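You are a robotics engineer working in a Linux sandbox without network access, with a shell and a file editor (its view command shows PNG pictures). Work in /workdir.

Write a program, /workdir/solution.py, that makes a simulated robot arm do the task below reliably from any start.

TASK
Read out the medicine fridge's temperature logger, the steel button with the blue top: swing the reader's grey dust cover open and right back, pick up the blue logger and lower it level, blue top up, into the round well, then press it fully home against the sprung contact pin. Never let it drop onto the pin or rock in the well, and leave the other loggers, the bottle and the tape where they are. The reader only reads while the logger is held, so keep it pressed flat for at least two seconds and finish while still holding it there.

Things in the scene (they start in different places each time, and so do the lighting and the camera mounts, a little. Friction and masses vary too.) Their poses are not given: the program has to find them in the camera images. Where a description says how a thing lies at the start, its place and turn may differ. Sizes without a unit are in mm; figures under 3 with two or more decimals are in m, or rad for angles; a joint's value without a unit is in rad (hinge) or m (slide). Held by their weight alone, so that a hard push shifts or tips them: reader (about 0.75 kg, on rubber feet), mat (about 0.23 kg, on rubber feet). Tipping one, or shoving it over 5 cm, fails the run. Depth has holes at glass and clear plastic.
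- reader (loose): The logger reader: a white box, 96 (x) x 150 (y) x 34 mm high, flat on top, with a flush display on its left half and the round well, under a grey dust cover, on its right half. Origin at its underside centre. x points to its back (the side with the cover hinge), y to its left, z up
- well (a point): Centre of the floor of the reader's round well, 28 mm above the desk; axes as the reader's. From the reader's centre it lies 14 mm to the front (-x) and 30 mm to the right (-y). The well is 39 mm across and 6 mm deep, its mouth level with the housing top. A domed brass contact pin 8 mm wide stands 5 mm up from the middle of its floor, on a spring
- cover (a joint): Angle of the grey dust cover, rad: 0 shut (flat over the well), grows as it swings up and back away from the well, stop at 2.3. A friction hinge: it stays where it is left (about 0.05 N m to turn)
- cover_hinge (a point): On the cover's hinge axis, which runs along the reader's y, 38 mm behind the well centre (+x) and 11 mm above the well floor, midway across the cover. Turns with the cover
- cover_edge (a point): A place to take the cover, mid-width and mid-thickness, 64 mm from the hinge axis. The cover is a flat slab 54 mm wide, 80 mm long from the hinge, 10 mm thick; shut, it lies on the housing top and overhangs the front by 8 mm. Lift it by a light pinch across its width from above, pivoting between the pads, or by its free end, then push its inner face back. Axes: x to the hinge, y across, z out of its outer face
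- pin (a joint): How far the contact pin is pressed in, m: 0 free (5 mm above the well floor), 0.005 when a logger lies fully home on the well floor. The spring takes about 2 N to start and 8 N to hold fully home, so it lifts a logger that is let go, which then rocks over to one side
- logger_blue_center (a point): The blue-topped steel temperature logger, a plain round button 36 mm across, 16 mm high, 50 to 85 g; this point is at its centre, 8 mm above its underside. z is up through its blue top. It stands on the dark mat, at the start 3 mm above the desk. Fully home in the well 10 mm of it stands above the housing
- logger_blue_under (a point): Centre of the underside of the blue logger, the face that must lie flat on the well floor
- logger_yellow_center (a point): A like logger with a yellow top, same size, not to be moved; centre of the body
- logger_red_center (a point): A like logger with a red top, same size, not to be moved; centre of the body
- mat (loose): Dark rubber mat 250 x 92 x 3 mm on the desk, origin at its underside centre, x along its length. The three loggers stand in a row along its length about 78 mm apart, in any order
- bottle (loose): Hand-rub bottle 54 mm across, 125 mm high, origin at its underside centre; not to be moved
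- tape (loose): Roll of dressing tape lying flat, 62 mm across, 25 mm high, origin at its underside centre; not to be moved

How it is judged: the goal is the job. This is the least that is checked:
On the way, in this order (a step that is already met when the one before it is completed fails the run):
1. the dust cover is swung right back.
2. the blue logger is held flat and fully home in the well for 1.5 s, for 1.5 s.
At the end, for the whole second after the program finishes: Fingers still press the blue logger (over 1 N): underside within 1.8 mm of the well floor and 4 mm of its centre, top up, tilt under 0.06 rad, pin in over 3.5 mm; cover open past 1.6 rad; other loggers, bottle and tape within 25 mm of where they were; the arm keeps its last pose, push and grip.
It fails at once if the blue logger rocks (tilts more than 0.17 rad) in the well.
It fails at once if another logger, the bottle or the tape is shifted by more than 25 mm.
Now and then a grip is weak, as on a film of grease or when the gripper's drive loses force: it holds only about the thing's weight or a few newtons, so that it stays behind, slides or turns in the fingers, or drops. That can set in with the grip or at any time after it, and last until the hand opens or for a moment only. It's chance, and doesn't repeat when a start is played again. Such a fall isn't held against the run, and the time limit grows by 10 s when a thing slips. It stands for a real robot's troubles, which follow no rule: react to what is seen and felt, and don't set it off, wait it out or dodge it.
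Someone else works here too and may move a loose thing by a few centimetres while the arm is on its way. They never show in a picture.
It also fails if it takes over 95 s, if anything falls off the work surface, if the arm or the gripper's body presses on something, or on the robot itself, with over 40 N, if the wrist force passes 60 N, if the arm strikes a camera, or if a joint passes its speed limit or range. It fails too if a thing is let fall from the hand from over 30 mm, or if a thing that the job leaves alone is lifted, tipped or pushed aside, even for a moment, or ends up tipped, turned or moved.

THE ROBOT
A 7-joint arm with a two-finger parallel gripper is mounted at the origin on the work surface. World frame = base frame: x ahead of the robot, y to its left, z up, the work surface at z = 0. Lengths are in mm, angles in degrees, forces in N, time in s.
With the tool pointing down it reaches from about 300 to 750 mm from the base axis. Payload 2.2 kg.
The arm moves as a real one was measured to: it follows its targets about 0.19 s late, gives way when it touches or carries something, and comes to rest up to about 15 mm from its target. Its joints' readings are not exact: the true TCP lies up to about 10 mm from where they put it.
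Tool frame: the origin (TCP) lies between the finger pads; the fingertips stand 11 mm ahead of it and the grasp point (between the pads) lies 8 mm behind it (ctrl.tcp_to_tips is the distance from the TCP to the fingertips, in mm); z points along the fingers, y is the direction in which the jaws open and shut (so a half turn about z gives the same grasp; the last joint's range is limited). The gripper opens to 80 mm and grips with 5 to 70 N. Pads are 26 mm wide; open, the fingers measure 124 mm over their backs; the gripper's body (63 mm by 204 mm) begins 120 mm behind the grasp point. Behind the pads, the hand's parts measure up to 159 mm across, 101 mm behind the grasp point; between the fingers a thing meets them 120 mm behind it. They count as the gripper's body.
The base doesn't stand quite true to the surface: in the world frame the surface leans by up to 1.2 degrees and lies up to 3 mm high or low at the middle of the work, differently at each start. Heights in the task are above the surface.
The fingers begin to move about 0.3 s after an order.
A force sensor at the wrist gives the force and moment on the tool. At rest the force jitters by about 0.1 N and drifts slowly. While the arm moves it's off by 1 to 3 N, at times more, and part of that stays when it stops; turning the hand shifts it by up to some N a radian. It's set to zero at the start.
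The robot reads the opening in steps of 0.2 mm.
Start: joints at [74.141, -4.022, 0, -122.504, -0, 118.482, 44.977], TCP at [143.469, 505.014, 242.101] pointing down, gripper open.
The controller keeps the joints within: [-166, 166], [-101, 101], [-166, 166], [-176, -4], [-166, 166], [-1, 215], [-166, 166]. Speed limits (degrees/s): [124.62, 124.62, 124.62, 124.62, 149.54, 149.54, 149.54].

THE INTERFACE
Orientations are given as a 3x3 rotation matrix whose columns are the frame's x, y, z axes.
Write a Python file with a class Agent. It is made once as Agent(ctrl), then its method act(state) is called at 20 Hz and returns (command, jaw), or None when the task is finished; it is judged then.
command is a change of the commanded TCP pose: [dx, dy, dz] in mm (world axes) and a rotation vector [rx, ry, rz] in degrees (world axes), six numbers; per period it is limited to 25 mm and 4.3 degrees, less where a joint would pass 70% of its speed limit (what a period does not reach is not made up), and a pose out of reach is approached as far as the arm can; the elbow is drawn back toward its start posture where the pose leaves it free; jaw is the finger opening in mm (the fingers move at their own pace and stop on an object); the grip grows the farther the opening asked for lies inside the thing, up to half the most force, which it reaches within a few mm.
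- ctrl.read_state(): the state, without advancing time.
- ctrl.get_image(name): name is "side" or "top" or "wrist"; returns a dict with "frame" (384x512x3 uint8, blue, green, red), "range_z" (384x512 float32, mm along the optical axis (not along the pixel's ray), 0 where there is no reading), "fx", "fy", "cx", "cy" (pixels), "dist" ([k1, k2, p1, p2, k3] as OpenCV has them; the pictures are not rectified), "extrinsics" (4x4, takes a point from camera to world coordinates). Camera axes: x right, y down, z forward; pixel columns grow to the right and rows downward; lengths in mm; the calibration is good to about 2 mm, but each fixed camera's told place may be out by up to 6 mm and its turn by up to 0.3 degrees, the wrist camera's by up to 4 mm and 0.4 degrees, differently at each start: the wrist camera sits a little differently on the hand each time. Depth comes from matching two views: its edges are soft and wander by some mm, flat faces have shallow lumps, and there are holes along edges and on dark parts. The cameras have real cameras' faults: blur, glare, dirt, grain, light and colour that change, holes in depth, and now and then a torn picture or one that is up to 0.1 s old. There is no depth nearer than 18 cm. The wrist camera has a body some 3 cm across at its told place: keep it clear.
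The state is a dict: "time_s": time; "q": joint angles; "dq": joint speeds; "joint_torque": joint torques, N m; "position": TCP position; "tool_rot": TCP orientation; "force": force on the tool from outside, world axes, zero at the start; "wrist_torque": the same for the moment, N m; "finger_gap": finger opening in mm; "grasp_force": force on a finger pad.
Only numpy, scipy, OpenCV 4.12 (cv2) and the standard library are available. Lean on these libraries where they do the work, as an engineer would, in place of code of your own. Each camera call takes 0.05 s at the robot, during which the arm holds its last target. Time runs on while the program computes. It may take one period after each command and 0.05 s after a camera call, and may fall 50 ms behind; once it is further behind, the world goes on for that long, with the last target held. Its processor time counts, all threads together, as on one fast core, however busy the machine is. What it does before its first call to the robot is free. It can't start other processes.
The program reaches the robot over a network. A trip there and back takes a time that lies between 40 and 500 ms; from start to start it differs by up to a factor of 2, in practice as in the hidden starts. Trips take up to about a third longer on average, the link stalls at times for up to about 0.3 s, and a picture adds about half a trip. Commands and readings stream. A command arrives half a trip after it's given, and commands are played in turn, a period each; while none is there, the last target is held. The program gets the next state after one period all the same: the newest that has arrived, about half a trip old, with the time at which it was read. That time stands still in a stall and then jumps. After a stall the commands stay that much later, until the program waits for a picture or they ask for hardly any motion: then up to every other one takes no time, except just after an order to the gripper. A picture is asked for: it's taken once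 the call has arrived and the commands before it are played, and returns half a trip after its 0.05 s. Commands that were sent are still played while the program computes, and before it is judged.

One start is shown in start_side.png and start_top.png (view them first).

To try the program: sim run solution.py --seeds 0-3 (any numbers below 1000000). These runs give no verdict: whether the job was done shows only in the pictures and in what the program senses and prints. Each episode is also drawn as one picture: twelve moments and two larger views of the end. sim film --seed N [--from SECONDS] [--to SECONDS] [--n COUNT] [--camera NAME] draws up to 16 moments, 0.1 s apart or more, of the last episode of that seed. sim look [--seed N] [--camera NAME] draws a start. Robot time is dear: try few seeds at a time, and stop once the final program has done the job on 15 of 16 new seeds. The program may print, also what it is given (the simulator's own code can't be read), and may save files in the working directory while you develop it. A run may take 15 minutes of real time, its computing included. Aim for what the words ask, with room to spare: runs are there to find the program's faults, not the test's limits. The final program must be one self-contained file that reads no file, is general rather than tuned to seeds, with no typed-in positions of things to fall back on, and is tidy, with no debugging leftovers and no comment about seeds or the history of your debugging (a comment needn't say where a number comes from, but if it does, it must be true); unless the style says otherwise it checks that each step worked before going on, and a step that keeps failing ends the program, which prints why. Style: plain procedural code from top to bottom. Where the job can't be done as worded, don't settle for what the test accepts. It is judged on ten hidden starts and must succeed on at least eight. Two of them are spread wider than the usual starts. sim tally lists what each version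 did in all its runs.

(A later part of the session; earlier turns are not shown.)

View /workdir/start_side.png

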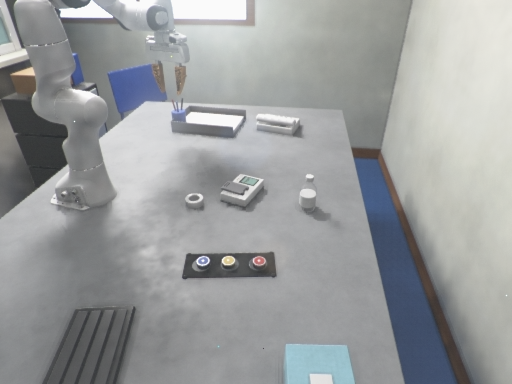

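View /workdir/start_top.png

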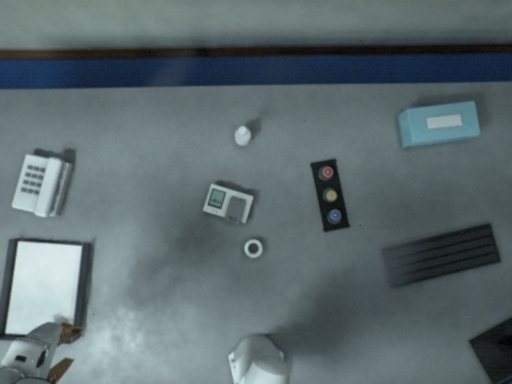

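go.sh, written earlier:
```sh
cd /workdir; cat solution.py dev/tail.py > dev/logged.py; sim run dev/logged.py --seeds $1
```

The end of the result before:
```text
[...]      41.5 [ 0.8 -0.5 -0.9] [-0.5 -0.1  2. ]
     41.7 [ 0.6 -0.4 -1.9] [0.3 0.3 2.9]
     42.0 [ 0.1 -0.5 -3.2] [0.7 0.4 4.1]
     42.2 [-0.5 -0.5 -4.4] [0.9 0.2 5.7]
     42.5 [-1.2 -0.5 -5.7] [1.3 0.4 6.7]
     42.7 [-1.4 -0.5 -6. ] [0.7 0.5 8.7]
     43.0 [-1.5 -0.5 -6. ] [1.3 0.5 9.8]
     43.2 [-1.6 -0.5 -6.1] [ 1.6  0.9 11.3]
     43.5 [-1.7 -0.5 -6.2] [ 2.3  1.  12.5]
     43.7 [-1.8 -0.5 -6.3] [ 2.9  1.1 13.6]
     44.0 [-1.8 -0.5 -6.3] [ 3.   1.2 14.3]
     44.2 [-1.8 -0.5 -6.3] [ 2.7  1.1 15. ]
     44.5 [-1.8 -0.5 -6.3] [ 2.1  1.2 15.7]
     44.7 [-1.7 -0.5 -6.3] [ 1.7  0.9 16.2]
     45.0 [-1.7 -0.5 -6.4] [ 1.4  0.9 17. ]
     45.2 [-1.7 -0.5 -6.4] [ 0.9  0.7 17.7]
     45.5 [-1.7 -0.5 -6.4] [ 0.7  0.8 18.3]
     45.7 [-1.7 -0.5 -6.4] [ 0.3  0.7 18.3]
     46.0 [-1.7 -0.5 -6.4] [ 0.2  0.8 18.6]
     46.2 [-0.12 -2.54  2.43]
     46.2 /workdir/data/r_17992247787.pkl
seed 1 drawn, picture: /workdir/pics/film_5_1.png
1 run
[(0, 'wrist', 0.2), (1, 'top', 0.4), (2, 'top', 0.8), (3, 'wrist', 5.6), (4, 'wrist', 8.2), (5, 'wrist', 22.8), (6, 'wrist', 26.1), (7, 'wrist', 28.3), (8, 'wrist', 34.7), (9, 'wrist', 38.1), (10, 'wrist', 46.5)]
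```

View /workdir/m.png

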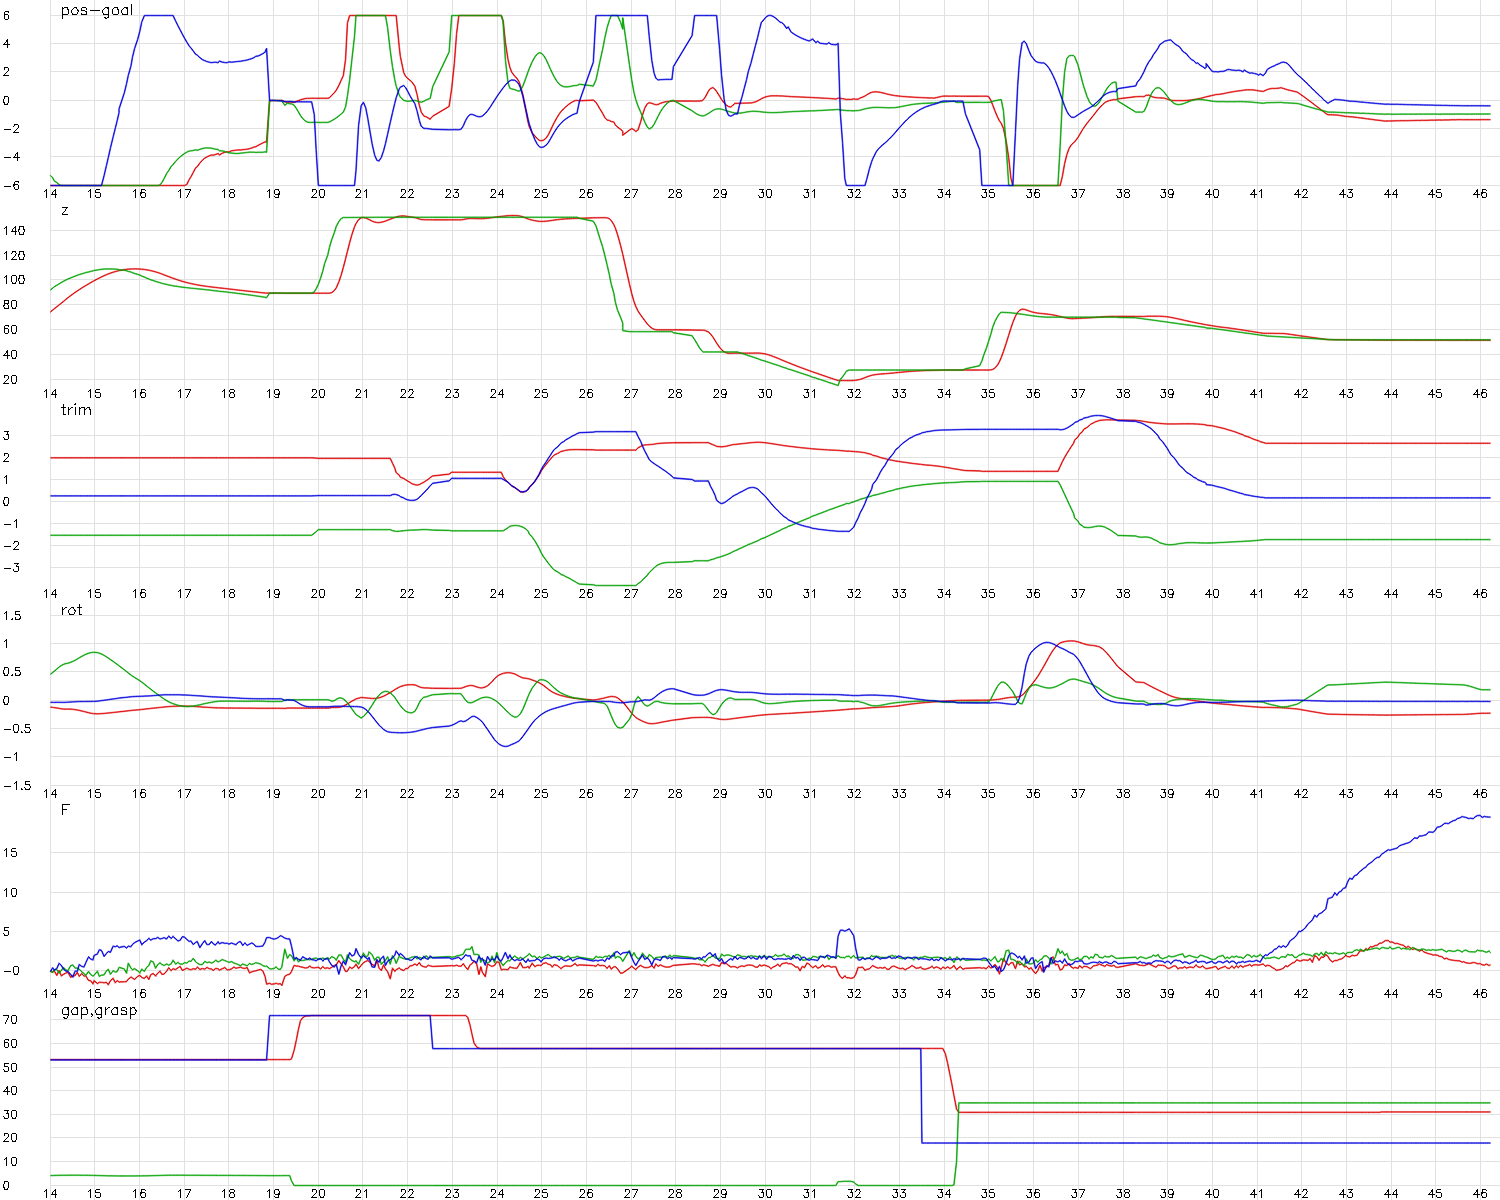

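```bash
cd /workdir; cat > dev/zoom.py <<'EOF'
import sys,pickle,glob;sys.path.insert(0,'/workdir')
from solution import *
fn=sys.argv[1] if sys.argv[1]!='-' else sorted(glob.glob('data/r_*'))[-1]
log,imgs=pickle.load(open(fn,'rb'))
out=[]
for k in map(int,sys.argv[2:]):
    v=make_view(imgs[k][1]);c=cv2.applyColorMap(np.uint8(np.clip(np.nan_to_num(v.height)/70,0,1)*255),cv2.COLORMAP_TURBO);c[np.isnan(v.height)]=0
    out.append(cv2.resize(np.vstack([v.image[110:270,120:310],c[110:270,120:310]]),None,fx=3,fy=3,interpolation=cv2.INTER_CUBIC))
cv2.imwrite('m2.png',np.hstack(out))
EOF
python3 dev/zoom.py - 8 9 10
```

View /workdir/m2.png

View /workdir/pics/film_5_1.png

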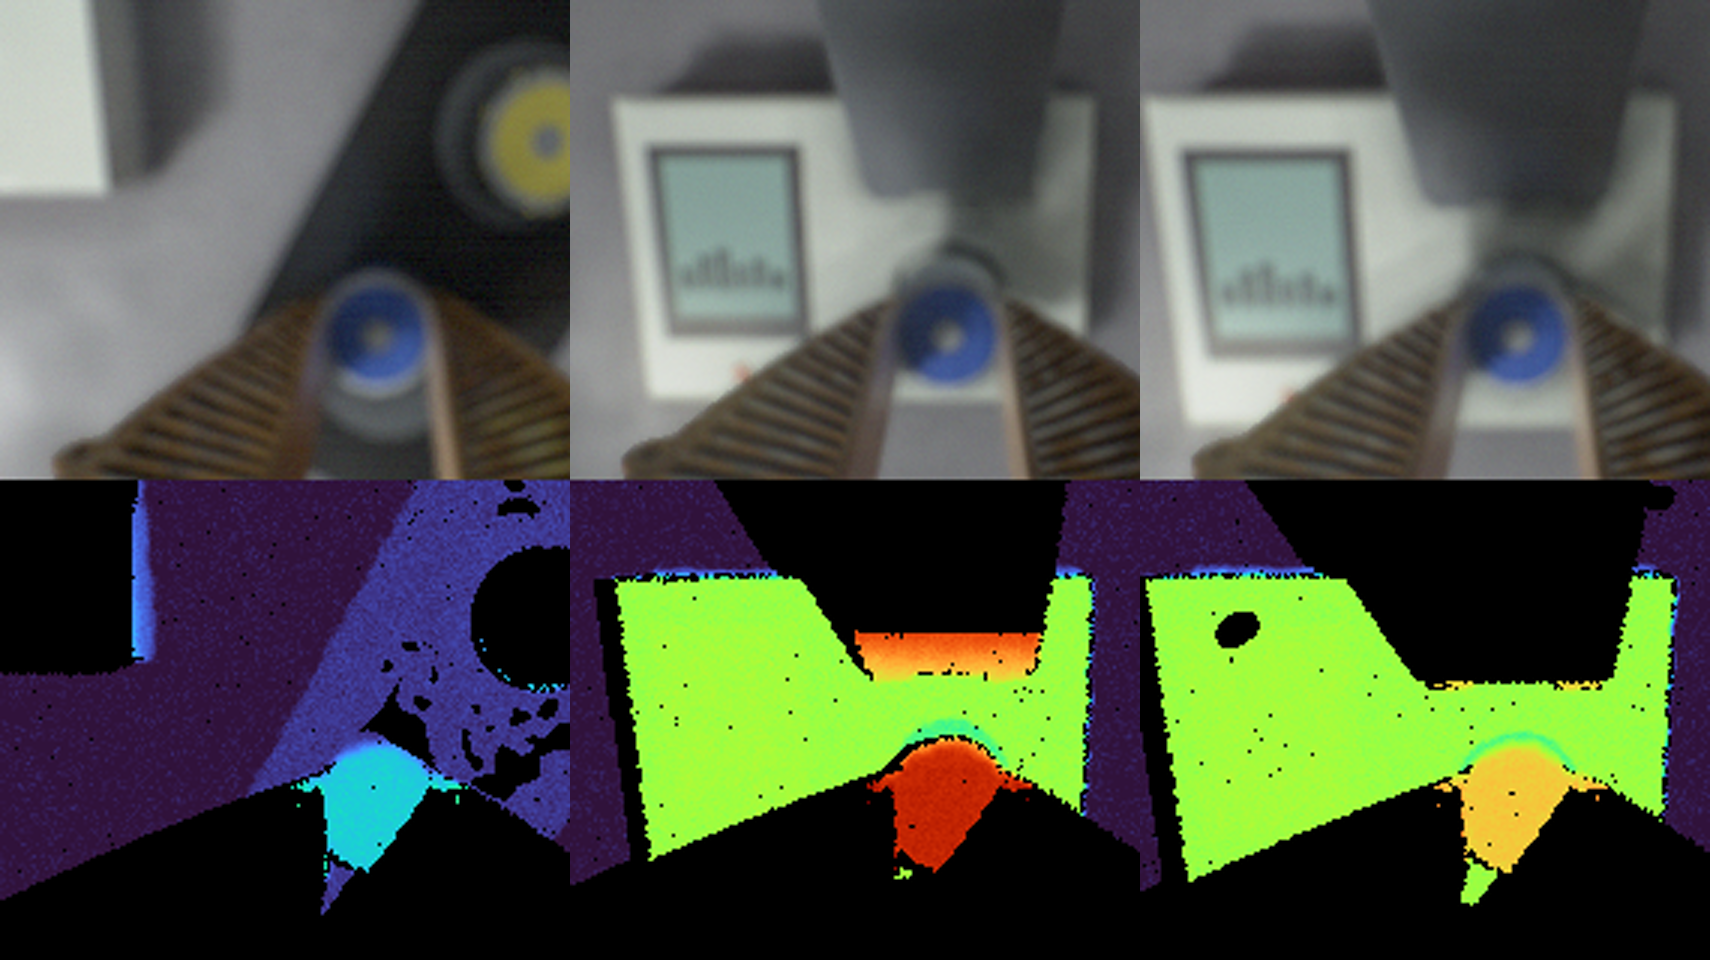

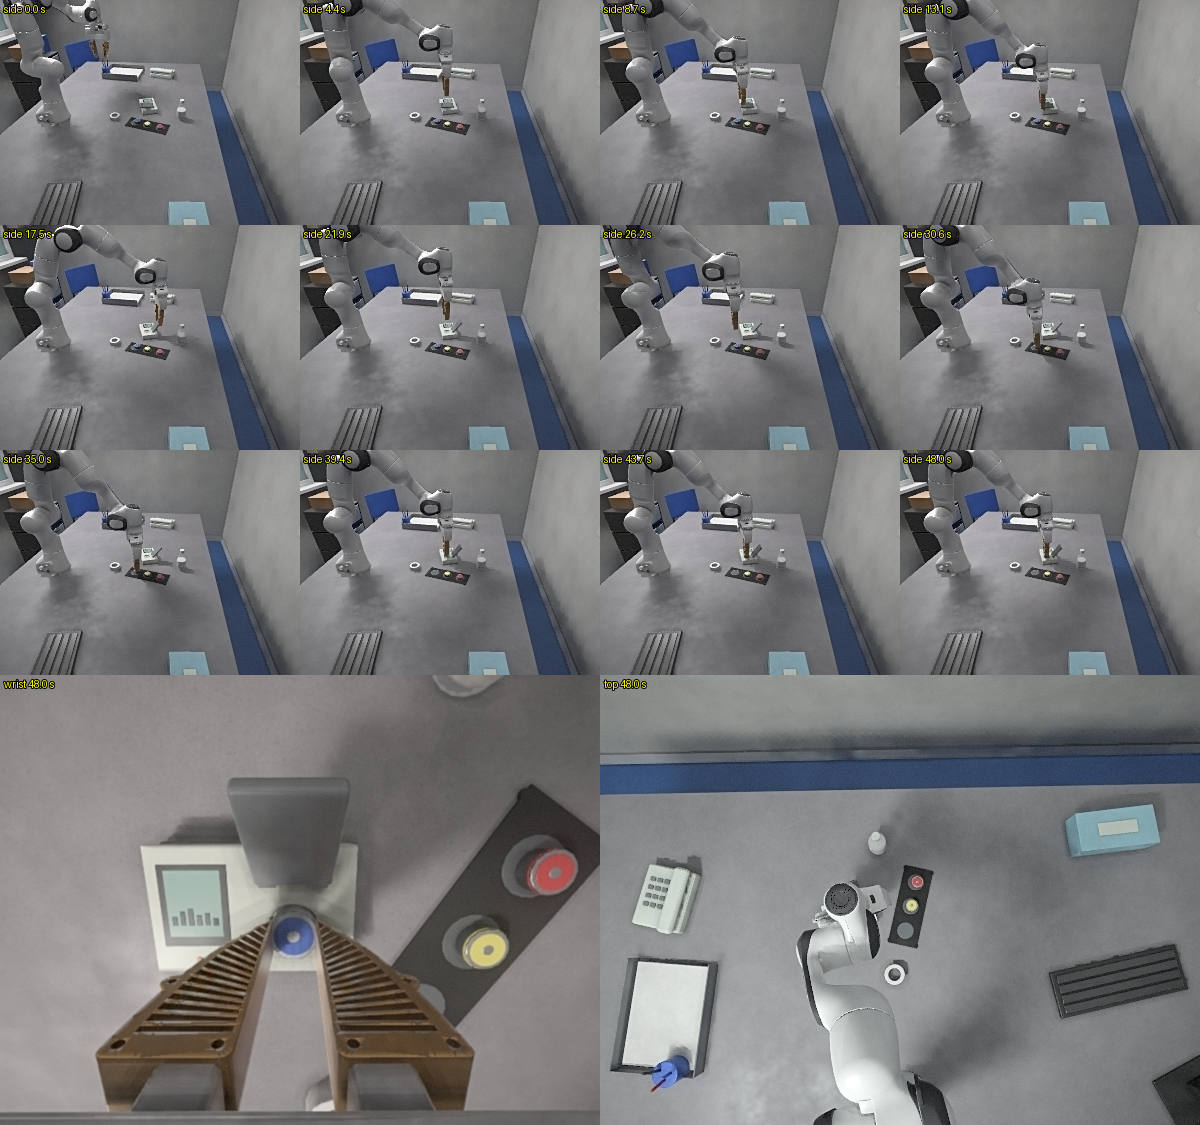

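```bash
cd /workdir; python3 - <<'EOF'
s=open('solution.py').read()
def cut(a,b,new):
    global s
    i=s.index(a);j=s.index(b,i);s=s[:i]+new+s[j:]
def rep(a,b):
    global s
    assert s.count(a)==1,(a,s.count(a));s=s.replace(a,b)
rep('''PRESS_FORCE = 14.0
HOLD_TIME = 3.0
TRIES = 4
''','''FIRM_GRIP = 20.0        # least pad force of a sound grip
PIN_PRELOAD, PIN_RATE, PIN_TOP = 2.0, 1.2, -1.0
PRESS_FORCE = 15.0
HOLD_TIME = 2.5
TRAVEL_HEIGHT = 115.0   # fingertips above the housing; clears the cover and the bottle
CARRY_HEIGHT = 14.0     # logger's underside above the housing
TRIES = 4
''')
rep('''    """A step could not be done; the text says why."""
''','''    """A step could not be done; the text says why."""


class GripFault(Exception):
    """The logger is not, or no longer, soundly in the fingers and has to be taken afresh."""
''')
cut("def find_blue_top","def look(arm",'''def find_logger(view):
    """Centre and normal of the blue logger's top: the bluest disc of the right size and height."""
    colour = cv2.GaussianBlur(np.float32(view.image), (0, 0), 0.8)
    colour /= np.median(colour[::4, ::4][np.abs(view.height[::4, ::4]) < 4], axis=0) + 1
    blueness = (colour[..., 0] - colour[..., 1:].max(axis=2)) / (colour[..., 0] + 0.1)
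    count, labels, stats, _ = cv2.connectedComponentsWithStats(np.uint8(blueness > 0.15))
    logger, bluest = None, 0.0
    for label in range(1, count):
        left, upper, width, tall, area = stats[label]
        if not 12 < area < 3000:
            continue
        box = np.s_[upper:upper + tall, left:left + width]
        blob = labels[box] == label
        strength = np.percentile(blueness[box][blob], 70)
        hull = cv2.convexHull(cv2.findNonZero(np.uint8(blob & (blueness[box] > strength / 2))))
        disc = cv2.fillConvexPoly(np.zeros(blob.shape, np.uint8), hull, 1) > 0
        measured = disc & np.isfinite(view.height[box])
        if strength < bluest or measured.sum() < max(6, 0.2 * disc.sum()):
            continue
        level = np.median(view.height[box][measured])
        eye, rays = view.camera[:3, 3], view.rays[box][disc]
        spots = eye + rays * ((view.desk + level - eye @ view.normal) / (rays @ view.normal))[:, None]
        top = spots.mean(axis=0)
        across = 4 * np.sqrt(np.abs(np.linalg.eigvalsh(np.cov(spots[:, :2].T))))
        if 18 < across[0] and across[1] < 42 and 7 < level < 170 and 250 < np.hypot(*top[:2]) < 800:
            face = view.points[box][measured & (np.abs(view.height[box] - level) < 6)] - top
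            slope = np.linalg.lstsq(np.column_stack([face[:, :2], np.ones(len(face))]), face[:, 2], rcond=None)[0]
            normal = np.array([-slope[0], -slope[1], 1.0])
            logger, bluest = SimpleNamespace(top=top, normal=normal / np.linalg.norm(normal)), strength
    return logger


def tall_things(view):
    return view.points[(view.height > HOUSING_HEIGHT + 20) & (view.height < 132)]


def free_yaw(view, top, preferred):
    """The jaw direction nearest the preferred one that leaves room for both fingers."""
    nearby = view.points[view.height > top @ view.normal - view.desk - LOGGER_HEIGHT / 2]
    nearby = nearby[(np.linalg.norm(nearby[:, :2] - top[:2], axis=1) < 55) & (nearby[:, 2] < top[2] + 75)]
    turns = np.radians(np.arange(-90, 91, 15))
    crowding = []
    for turn in turns:
        local = np.abs(to_local(make_frame(top, view.normal, preferred + turn), nearby))
        crowding.append(np.sum((local[:, 0] < 19) & (local[:, 1] > 25) & (local[:, 1] < 45)))
    return preferred + turns[np.argmin(np.maximum(crowding, 12) + np.abs(turns))]


''')
cut("def look(arm","# ---------------------------------------------------------------- moving",'''def try_look(arm, camera, find):
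    """Take pictures until `find` makes something of one; returns the view and the finding, or None."""
    for _ in range(TRIES):
        view = make_view(arm.ctrl.get_image(camera))
        found = None if view is None else find(view)
        if found is not None:
            return view, found
    return None


def look(arm, camera, find, what):
    seen = try_look(arm, camera, find)
    if seen is None:
        raise StepFailed(f"the {camera} camera does not find {what}")
    return seen


def look_at_cover(arm, near):
    """The reader's frame and the cover's angle."""
    def find(view):
        reader = find_reader(view, near)
        angle = None if reader is None else find_cover_angle(view, reader)
        return None if angle is None else (reader, angle)
    return look(arm, "wrist", find, "the reader and its cover")[1]


def look_at_held_logger(arm, near, grip_depth):
    """The reader's frame, the logger in the world, and its underside in the tool frame."""
    for _ in range(3):
        view, reader = look(arm, "wrist", lambda v: find_reader(v, near), "the reader")
        logger = find_logger(view)
        if logger is None:
            fault = "its top is not seen between the fingers"
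            continue
        tool = view.camera @ arm.tool_in_camera
        under = to_local(tool, logger.top) + [0, 0, LOGGER_HEIGHT]
        slid = under[2] - LOGGER_HEIGHT - grip_depth
        tilt = np.linalg.norm(np.cross(logger.normal, tool[:3, 2]))
        print("  held", under, slid, tilt, to_world(reader, WELL) - to_world(near, WELL))  # DEV
        if abs(slid) < 1.6 and tilt < 0.06:
            return reader, logger, under
        fault = f"it has slid {slid:.1f} mm and turned {tilt:.2f} rad in the fingers"
    raise GripFault(fault)


''')
rep("trimming=np.ones(6), push=0.0)","trimming=np.ones(6), push=0.0, carrying=False, fresh=True)")
rep("torque = JOINT_FRICTION * turning - push * at_tcp[1]","torque = JOINT_FRICTION * turning + push * (0.12 * at_tcp[0] - at_tcp[1])")
rep("    if np.linalg.norm(arm.goal - arm.expected) < 8 and","    if arm.fresh and np.linalg.norm(arm.goal - arm.expected) < 8 and")
rep('''    arm.forces.append(np.asarray(arm.state["force"]))
''','''    arm.fresh = arm.state["time_s"] > state["time_s"]
    if arm.fresh:
        arm.forces.append(np.asarray(arm.state["force"]))
    if arm.carrying and not holding(arm):
        raise GripFault("it is no longer between the fingers")


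def feel(arm):
    """Like `tick`, but stays put while the link is stalled, so that no move in contact runs blind."""
    yield from tick(arm)
    while not arm.fresh:
        yield from tick(arm)


def holding(arm):
    return arm.state["finger_gap"] > LOGGER_WIDTH - 10
''')
rep('''        yield from tick(arm)
        recent.append(np.asarray''','''        yield from feel(arm)
        recent.append(np.asarray''')
rep('''        yield from tick(arm)
        recent.append(arm.state["finger_gap"])''','''        yield from feel(arm)
        recent.append(arm.state["finger_gap"])''')
rep('''    yield from wait(arm, 0.5)
    recent''','''    for _ in range(12):
        yield from feel(arm)
    recent''')
cut("def wait(arm","def force(","")
rep('''        yield from tick(arm)
        if (force(arm) - unloaded)''','''        yield from feel(arm)
        if (force(arm) - unloaded)''')
rep('''        yield from tick(arm)
        spoke''','''        yield from feel(arm)
        spoke''')
rep('''np.median(drags))
''','''np.median(drags))  # DEV
''')
cut("def open_cover","class Agent",'''def open_cover(arm, reader):
    """Swing the cover right back; returns the reader's frame as last seen."""
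    for attempt in range(TRIES + 1):
        yield from move(arm, to_world(reader, WELL + UP * (TRAVEL_HEIGHT + arm.tips)), tool_down(reader), 220)
        yield from settle(arm, 8, 1.5)
        reader, angle = look_at_cover(arm, reader)
        print(f"cover at {angle:.2f} rad")
        if angle > COVER_OPEN:
            return reader
        if attempt == TRIES:
            break

        # Look again from close by, from where the fingers leave the display in view.
        arm.jaw = COVER_WIDTH + 22
        for _ in range(TRIES):
            pinch = HINGE + COVER_PINCH_RADIUS * cover_direction(angle)
            above = np.append(pinch[:2], HINGE[2] + COVER_LENGTH * np.sin(angle) + 22 + arm.tips)
            yield from move(arm, to_world(reader, [min(above[0], WELL[0]), *above[1:]]), tool_down(reader))
            yield from settle(arm, 3, 1.5)
            before = to_world(reader, pinch)
            reader, angle = look_at_cover(arm, reader)
            pinch = HINGE + COVER_PINCH_RADIUS * cover_direction(angle)
            print("  cover", angle, to_world(reader, pinch) - before)  # DEV
            if np.linalg.norm(to_world(reader, pinch) - before) < 5:
                break

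        normal, start = reader[:3, 2], max(pinch[2] + 3, 12)
        yield from move(arm, to_world(reader, [*pinch[:2], above[2]]), tool_down(reader))
        yield from move(arm, to_world(reader, [*pinch[:2], start + arm.tips]))
        yield from settle(arm, 2, 1.5)
        touch = yield from descend(arm, normal, start - (pinch[2] - 12))
        if touch is not None:
            yield from move(arm, arm.goal + 1.5 * normal)
        if touch is None or to_local(reader, touch)[2] - arm.tips < 7:
            yield from set_jaw(arm, COVER_WIDTH - 0.8)
            yield from swing_cover(arm, reader, angle)
        yield from rise_to(arm, reader[2, 3] + TRAVEL_HEIGHT + arm.tips)
    raise StepFailed("the cover does not stay right back")


# ---------------------------------------------------------------- the logger

def search_logger(arm, near, reader):
    """Find the logger from above, backing off for a wider view if need be."""
    arm.jaw = LOGGER_WIDTH + 22
    z = reader[2, 3] + TRAVEL_HEIGHT + arm.tips
    yield from rise_to(arm, z)
    for back, up in ((15, 0), (110, 110)):
        yield from move(arm, np.append(near[:2] - back * reader[:2, 0], z + up), tool_down(reader))
        yield from settle(arm, 10, 1.0)
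        seen = try_look(arm, "wrist", find_logger)
        if seen is not None:
            return seen
    return look(arm, "top", find_logger, "the logger with its blue top up")


def pick_logger(arm, view, logger, reader):
    """Grip the logger by its upper half; returns how far its top lies ahead of the TCP."""
    yaw = free_yaw(view, logger.top, yaw_of(reader))
    if np.linalg.norm(logger.top[:2] - arm.goal[:2]) > 30:
        yield from move(arm, np.append(logger.top[:2], arm.goal[2]))
    for _ in range(TRIES):
        before, normal = logger.top, view.normal
        clear = max(before[2] + 22, reader[2, 3] + 10) - before[2]
        yield from move(arm, before + normal * (clear + arm.tips), tool_down(make_frame(before, normal, yaw)))
        yield from settle(arm, 3, 1.5)
        seen = try_look(arm, "wrist", find_logger)
        if seen is None:
            raise GripFault("it is not where it was seen")
        view, logger = seen
        print("  logger", logger.top, logger.top - before, yaw - yaw_of(reader))  # DEV
        if np.linalg.norm(logger.top - before) < 5:
            break
        yaw = free_yaw(view, logger.top, yaw_of(reader))

    # The fingertips feel for the surface beside the logger, then rise to the gripping height.
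    top, normal = logger.top, view.normal
    yield from move(arm, top + normal * (4 + arm.tips))
    yield from settle(arm, 2, 1.5)
    touch = yield from descend(arm, normal, 4 + LOGGER_HEIGHT + 8, 12)
    if touch is None or (top - touch) @ normal + arm.tips < LOGGER_HEIGHT - 7:
        raise GripFault("the fingertips did not reach the surface beside it")
    yield from move(arm, arm.goal + normal * GRIP_HEIGHT)
    yield from settle(arm, 0.7)
    yield from set_jaw(arm, LOGGER_WIDTH - 18)
    print("  grip", (arm.state["position"] - touch) @ normal, (top - touch) @ normal + arm.tips, arm.state["finger_gap"], arm.state["grasp_force"])  # DEV
    if not holding(arm) or arm.state["grasp_force"] < FIRM_GRIP:
        raise GripFault("the fingers did not close firmly on it")
    arm.carrying = True
    return (arm.state["position"] - top) @ normal


def carry_to_reader(arm, reader, obstacles):
    """Bring the logger to the side of the well, low unless something tall stands by the way."""
    low = CARRY_HEIGHT + GRIP_HEIGHT + arm.tips
    start = to_local(reader, arm.goal)
    near_well = np.linalg.norm(start[:2] - WELL[:2]) < 100 and start[0] < 0
    beside = start if near_well else WELL + [-45, np.copysign(115, start[1] - WELL[1]), 0]
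    obstacles = to_local(reader, obstacles)[:, :2]
    cover = HINGE[:2] + np.mgrid[0:61:10, -27:28:9].reshape(2, -1).T
    way = np.linspace(start[:2], beside[:2], 30)
    in_the_way = [np.sum(cdist(things, way).min(axis=1) < reach) for things, reach in ((obstacles, 70), (cover, 60))]
    high = not near_well and (in_the_way[0] > 5 or in_the_way[1] > 0)
    print("  carry", start, high, in_the_way)  # DEV
    height = TRAVEL_HEIGHT + GRIP_HEIGHT + arm.tips if high else low
    yield from move(arm, to_world(reader, [*start[:2], height]), speed=80)
    yield from settle(arm, 5, 0.6)
    yield from move(arm, to_world(reader, [*beside[:2], height]), tool_down(reader), 130)
    yield from settle(arm, 6, 1.2)
    reader = look(arm, "wrist", lambda v: find_reader(v, reader), "the reader")[1]
    if high:
        yield from move(arm, to_world(reader, WELL + [-10, 0, height]), tool_down(reader))
    return reader


def lower_into_well(arm, reader, under):
    """Lower the logger and press it onto the well floor; False if it stands on the rim instead."""
    normal, unloaded = reader[:3, 2], force(arm, 8)
    height, patience = to_local(reader, arm.goal + arm.rotation @ under)[2], 40
    for _ in range(300):
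        actual = to_local(reader, arm.state["position"] + arm.state["tool_rot"] @ under) - WELL
        load = (force(arm) - unloaded) @ normal
        if _ % 4 == 0 and actual[2] < 1.5: print("  ", actual, force(arm) - unloaded)  # DEV
        if load > PRESS_FORCE - 2:
            arm.unloaded = unloaded
            return actual[2] < -WELL_DEPTH + 1.5
        if load > PIN_PRELOAD + 2.5 and actual[2] > PIN_TOP - 0.3:
            return False
        if actual[2] < -WELL_DEPTH - 1.8 or load < PIN_PRELOAD + PIN_RATE * (PIN_TOP - actual[2]) - 4:
            raise GripFault("the pin pushes it up through the fingers")
        off_centre = 0 < height < 4 and np.linalg.norm(actual[:2]) > 0.8 and patience > 0
        patience -= off_centre
        height = max(height - PERIOD * (1.0 if off_centre else 5.0), -WELL_DEPTH - 1)
        if height < PIN_TOP:
            arm.trimming[2:] = 0
            arm.push = min(arm.push + 4.5 * PERIOD, PRESS_FORCE + 6)
        arm.goal = to_world(reader, WELL + UP * height) - arm.rotation @ under
        yield from feel(arm)
    raise GripFault("the pin is not felt")


def hold_home(arm, reader, grip_depth):
    """Keep the logger pressed home, and check before and after that it lies flat on the floor."""
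    normal = reader[:3, 2]
    arm.trimming[:] = 0
    for seconds in (0.6, HOLD_TIME):
        depth = arm.state["position"] @ normal
        for _ in range(round(seconds / PERIOD)):
            yield from feel(arm)
            load = force(arm, 3) - arm.unloaded
            arm.push += 0.8 * PERIOD * (PRESS_FORCE - load @ normal)
            arm.trim[:2] += 1.0 * PERIOD * load[:2]
            if load @ normal < PRESS_FORCE - 5 or abs(arm.state["position"] @ normal - depth) > 1.2:
                raise GripFault("it gives way while pressed")
        reader, logger, _ = look_at_held_logger(arm, reader, grip_depth)
        place = to_local(reader, logger.top) - WELL - UP * (LOGGER_HEIGHT - WELL_DEPTH)
        tilt = np.linalg.norm(np.cross(logger.normal, normal))
        print("  home", place, load)  # DEV
        if place[2] > 1.2:
            raise GripFault(f"it stands {place[2]:.1f} mm short of the well floor")
    print(f"logger held home for {HOLD_TIME} s: {load @ normal:.0f} N, {np.linalg.norm(place[:2]):.1f} mm "
          f"off centre, {place[2]:+.1f} mm from the floor, tilt {tilt:.3f} rad")


def back_off(arm, reader):
    """Stop pressing and lift straight up to the carrying height."""
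    arm.push = 0.0
    arm.trimming[:] = 1
    here = to_local(reader, arm.goal)
    yield from move(arm, to_world(reader, [*here[:2], max(here[2], CARRY_HEIGHT + GRIP_HEIGHT + arm.tips)]), speed=25)
    yield from settle(arm, 3, 1.0)


def seat_logger(arm, reader, grip_depth):
    """Line the logger up over the well, press it home and hold it there."""
    under = np.array([0, 0, grip_depth + LOGGER_HEIGHT])
    for nudge in ((0, 0), (0, 0), (1.5, 0), (-1.5, 0), (0, 1.5), (0, -1.5)):
        for _ in range(TRIES):
            before = to_world(reader, WELL + UP * CARRY_HEIGHT)
            yield from move(arm, before - tool_down(reader) @ under, tool_down(reader), 100)
            yield from settle(arm, 2, 1.5)
            reader, _, under = look_at_held_logger(arm, reader, grip_depth)
            if np.linalg.norm(to_world(reader, WELL + UP * CARRY_HEIGHT) - before) < 4:
                break
        if arm.state["grasp_force"] < FIRM_GRIP:
            raise GripFault("the grip has gone weak")
        if (yield from lower_into_well(arm, reader, under + [*nudge, 0])):
            yield from hold_home(arm, reader, grip_depth)
            return
        print("the logger met the rim of the well; lining up again")
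        yield from back_off(arm, reader)
    raise StepFailed("the logger does not go into the well")


def put_down(arm, reader):
    """Stand a badly held logger on the reader's flat top, so that it can be gripped afresh."""
    yield from back_off(arm, reader)
    reader = look(arm, "wrist", lambda v: find_reader(v, reader), "the reader")[1]
    if not holding(arm):
        return
    yield from move(arm, to_world(reader, REST_PLACE + UP * (CARRY_HEIGHT + GRIP_HEIGHT + arm.tips)), speed=80)
    yield from settle(arm, 3, 1.0)
    yield from descend(arm, reader[:3, 2], CARRY_HEIGHT + GRIP_HEIGHT + 6, 12)


# ---------------------------------------------------------------- the job

def read_out_logger(ctrl, state):
    arm = make_arm(ctrl, state)
    workspace = np.array([450.0, 0.0])
    overview, reader = look(arm, "top", lambda v: find_reader_roughly(v, workspace, 450), "the reader")
    near = look(arm, "top", find_logger, "the blue logger")[1].top

    reader = yield from open_cover(arm, reader)

    for _ in range(TRIES):
        view, logger = yield from search_logger(arm, near, reader)
        print("  found", logger.top - near)  # DEV
        try:
            grip_depth = yield from pick_logger(arm, view, logger, reader)
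            reader = yield from carry_to_reader(arm, reader, np.vstack([tall_things(overview), tall_things(view)]))
            yield from seat_logger(arm, reader, grip_depth)
            return
        except GripFault as fault:
            print(f"taking the logger afresh: {fault}")
        still_held, arm.carrying = arm.carrying and holding(arm), False
        if still_held:
            yield from put_down(arm, reader)
        arm.push = 0.0
        arm.trimming[:] = 1
        near = np.asarray(arm.state["position"])
        yield from set_jaw(arm, LOGGER_WIDTH + 22)
    raise StepFailed("the logger keeps slipping or cannot be gripped")


''')
rep("from scipy.spatial.transform","from scipy.spatial.distance import cdist\nfrom scipy.spatial.transform")
open('solution.py','w').write(s)
EOF
cat > dev/off2.py <<'EOF'
import sys,pickle,glob,time;sys.path.insert(0,'/workdir')
from solution import *
np.set_printoptions(precision=3,suppress=True,linewidth=200)
log,imgs=pickle.load(open(sorted(glob.glob('data/r_*'))[-1],'rb'))
for k in (1,6,7,8,9,10):
    v=make_view(imgs[k][1]);l=find_logger(v);st=imgs[k][2];print(k,l.top,(l.top-st['position'])@st['tool_rot'],l.normal-v.normal,len(tall_things(v)),free_yaw(v,l.top,.33))
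EOF
python3 dev/off2.py && sh dev/go.sh 2-3
```

```text
1 [497.468   0.765  16.446] [-386.184  478.323  225.468] [-0.027  0.08  -0.003] 3629 0.33
6 [501.206 -11.845  25.685] [  0.823  13.314 124.584] [-0.009 -0.007  0.   ] 4067 0.33
7 [501.365 -11.321  25.402] [ 0.685 -1.13  34.686] [ 0. -0. -0.] 40 -0.7171975511965976
8 [500.6    -8.533  25.276] [ 0.075 -3.085  2.548] [ 0.003 -0.005 -0.   ] 0 0.33
9 [539.898 122.212  68.462] [-0.055 -3.027  2.515] [-0.    -0.017 -0.   ] 1453 0.33
10 [538.404 121.57   49.537] [ 0.096 -2.69   2.242] [-0.004 -0.007  0.   ] 0 0.33
seed 2: ran (2.58 s, 0.13 s of it while the program computed)
  peaks (forces smoothed over 0.04 s; joint_speed as a share of its limit): {'wrist_N': 0.06, 'joint_speed': 0.0}
  printed:
      0.0 stopped: the top camera does not find the blue logger
      0.0 /workdir/data/r_17992249472.pkl
seed 3: ran (50.86 s, 0.94 s of it while the program computed)
  peaks (forces smoothed over 0.04 s; joint_speed as a share of its limit): {'wrist_N': 13.96, 'joint_speed': 0.29}; upsets: ['reader was moved 25 mm at 2.3 s']
  printed:
      4.6 cover at 0.09 rad
      7.0   cover 0.08988894652991947 [-0.62  1.31  0.01]
     18.5 swing 2.5414101993641105 2.479723310552298 2.682236741943046 0.9651362804715711
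     22.5 cover at 2.31 rad
     25.8   found [ 1.27 -1.13  0.5 ]
     27.7   logger [ 487.09 -107.88   20.64] [ 0.26  0.9  -0.12] 0.0
     35.0   grip 8.21699614381193 18.013481765180543 31.16 34.999685883522034
     35.0   carry [-127.71 -322.04  -14.17] False [np.int64(3), np.int64(0)]
     41.8   held [ 0.32 -0.26 17.3 ] 0.09489522258946104 0.004529662222054485 [2.76 0.19 0.9 ]
     44.9    [ 0.16 -0.12  1.39] [-0.02 -0.08  0.03]
     45.1    [ 0.17 -0.1   0.3 ] [ 0.22 -0.12 -0.05]
     45.3    [ 0.14 -0.1  -0.82] [ 0.27 -0.04  0.43]
     45.5    [ 0.14 -0.09 -1.06] [-0.12  0.02  1.94]
     45.7    [ 0.04 -0.1  -1.94] [0.16 0.07 2.75]
     45.9    [-0.03 -0.1  -2.98] [0.34 0.09 3.88]
     46.1    [-0.09 -0.11 -3.83] [0.24 0.08 4.48]
     46.3    [-0.15 -0.11 -4.82] [ 0.56 -0.03  5.67]
     46.5    [-0.21 -0.12 -5.73] [0.84 0.01 6.62]
     46.7    [-0.22 -0.12 -5.96] [ 0.52 -0.05  8.18]
     46.9    [-0.25 -0.13 -6.02] [ 0.59 -0.23  8.91]
     47.1    [-0.29 -0.14 -6.08] [ 0.45 -0.27  9.89]
     47.3    [-0.31 -0.16 -6.13] [ 0.38 -0.31 10.95]
     47.5    [-0.33 -0.16 -6.18] [ 0.29 -0.3  11.95]
     47.7    [-0.36 -0.17 -6.23] [ 0.11 -0.48 12.99]
     48.4 stopped: the wrist camera does not find the reader
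     48.4 /workdir/data/r_17992249768.pkl
seed 3 drawn, picture: /workdir/pics/film_7_3.png
2 run
```

```bash
cd /workdir; python3 dev/im.py data/r_17992249768.pkl 8 9 10; cp m2.png m.png;  python3 dev/im.py data/r_17992249472.pkl 2 3; python3 - <<'EOF'
import sys,pickle;sys.path.insert(0,'/workdir')
from solution import *
np.set_printoptions(precision=2,suppress=True,linewidth=200)
log,imgs=pickle.load(open('data/r_17992249472.pkl','rb'))
v=make_view(imgs[2][1])
colour = cv2.GaussianBlur(np.float32(v.image), (0, 0), 0.8)
colour /= np.median(colour[::4, ::4][np.abs(v.height[::4, ::4]) < 4], axis=0) + 1
b = (colour[..., 0] - colour[..., 1:].max(axis=2)) / (colour[..., 0] + 0.1)
print(b[183:199,201:217]);print(v.height[183:199,201:217].round())
EOF
```

View /workdir/m.png

View /workdir/m2.png

```text
[(0, 'wrist', 0.1), (1, 'top', 0.3), (2, 'top', 0.6), (3, 'wrist', 4.9), (4, 'wrist', 7.2), (5, 'wrist', 22.8), (6, 'wrist', 26.1), (7, 'wrist', 28.0), (8, 'wrist', 39.1), (9, 'wrist', 42.1), (10, 'wrist', 48.6), (11, 'wrist', 48.9), (12, 'wrist', 49.1), (13, 'wrist', 49.4)]
[(0, 'wrist', 0.2), (1, 'top', 0.4), (2, 'top', 0.7), (3, 'top', 0.9), (4, 'top', 1.1), (5, 'top', 1.2)]
[[-0.   -0.01 -0.    0.01  0.02  0.02  0.03  0.03  0.02  0.02  0.02  0.01  0.01  0.01  0.01  0.01]
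 [ 0.01  0.01  0.01  0.01  0.02  0.03  0.04  0.05  0.05  0.05  0.04  0.04  0.03  0.03  0.02  0.01]
 [ 0.02  0.02  0.02  0.03  0.04  0.06  0.07  0.08  0.09  0.09  0.08  0.07  0.05  0.04  0.03  0.02]
 [ 0.03  0.03  0.03  0.05  0.07  0.09  0.11  0.12  0.13  0.13  0.12  0.1   0.08  0.06  0.04  0.03]
 [ 0.03  0.04  0.05  0.07  0.1   0.12  0.14  0.15  0.16  0.16  0.15  0.13  0.11  0.09  0.06  0.04]
 [ 0.04  0.05  0.06  0.09  0.12  0.15  0.17  0.19  0.21  0.21  0.19  0.16  0.14  0.11  0.09  0.07]
 [ 0.05  0.06  0.08  0.11  0.13  0.17  0.2   0.23  0.25  0.26  0.24  0.2   0.16  0.13  0.11  0.1 ]
 [ 0.06  0.06  0.09  0.11  0.14  0.18  0.23  0.25  0.26  0.27  0.27  0.24  0.19  0.15  0.13  0.13]
 [ 0.06  0.07  0.09  0.11  0.14  0.19  0.24  0.26  0.25  0.26  0.28  0.26  0.2   0.16  0.14  0.16]
 [ 0.06  0.08  0.1   0.11  0.14  0.19  0.24  0.26  0.24  0.25  0.27  0.26  0.21  0.16  0.15  0.17]
 [ 0.06  0.08  0.1   0.12  0.14  0.18  0.23  0.25  0.25  0.26  0.27  0.24  0.2   0.16  0.15  0.17]
 [ 0.04  0.06  0.09  0.12  0.13  0.16  0.2   0.23  0.24  0.25  0.24  0.21  0.18  0.16  0.17  0.19]
 [ 0.01  0.03  0.07  0.11  0.13  0.15  0.17  0.18  0.19  0.2   0.19  0.18  0.17  0.17  0.19  0.19]
 [-0.01  0.    0.04  0.08  0.12  0.14  0.15  0.15  0.15  0.15  0.15  0.15  0.15  0.17  0.2   0.16]
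 [-0.03 -0.02  0.01  0.05  0.09  0.12  0.14  0.13  0.13  0.13  0.13  0.13  0.13  0.14  0.14  0.09]
 [-0.03 -0.03 -0.01  0.01  0.05  0.1   0.13  0.13  0.12  0.11  0.11  0.1   0.08  0.07  0.06  0.04]]
[[ 2.  7.  9.  3.  7.  6.  2.  6.  4.  3.  1.  4.  9.  6.  1.  6.]
 [ 4.  8.  3.  5.  5.  6.  4.  8.  5.  6.  3.  6.  4.  1.  5.  3.]
 [ 8.  5.  6.  5.  4.  9.  7.  7.  8.  6.  8. nan  2.  2.  4.  4.]
 [ 5.  4.  8.  5.  9.  6. 11. 18. 19. 13. 12.  5.  7.  5.  3.  3.]
 [ 4.  3.  5.  5. 13. 13. 19. 16. 17. 14. 13. 15.  6.  2.  6.  7.]
 [ 7.  1.  7.  6.  9. 17. 18. 16. 23. 20. 22. 15. 16.  8.  1.  0.]
 [10.  7.  7.  7. 17. 21. 19. 23. 20. 23. 21. 23. 22. 15.  8.  1.]
 [ 2.  7.  9. 11. 18. 15. 19. 20. 19. 20. 19. 20. 17. 14.  9.  3.]
 [ 3.  5.  4. 12. 13. 19. 21. 16. 18. 24. 20. 18. 20. 15.  9.  5.]
 [ 1.  3.  6. 11. 14. 20. 18. 20. 17. 20. 23. 22. 19. 15.  7.  1.]
 [ 4.  2.  3.  7. 13. 17. 20. 22. 18. 18. 16. 18. 20. 10.  6.  7.]
 [ 3. -0.  7. 11. 10. nan 17. 17. 18. 17. 18. 13. 12.  8.  2.  5.]
 [ 3.  6.  4.  7.  7.  7.  7. 13. 18.  9. 17. 13.  6.  5.  7.  3.]
 [ 6. -1.  2.  2.  5.  1.  3.  8.  9.  1.  5.  6.  4.  6.  7. -0.]
 [ 9.  3.  6.  4.  5.  4.  5.  2.  6.  3. -2.  4.  2.  6. -1.  4.]
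 [ 1.  7.  1.  7.  3.  2.  3.  7.  5.  0.  6.  3.  6.  4.  4.  9.]]
```

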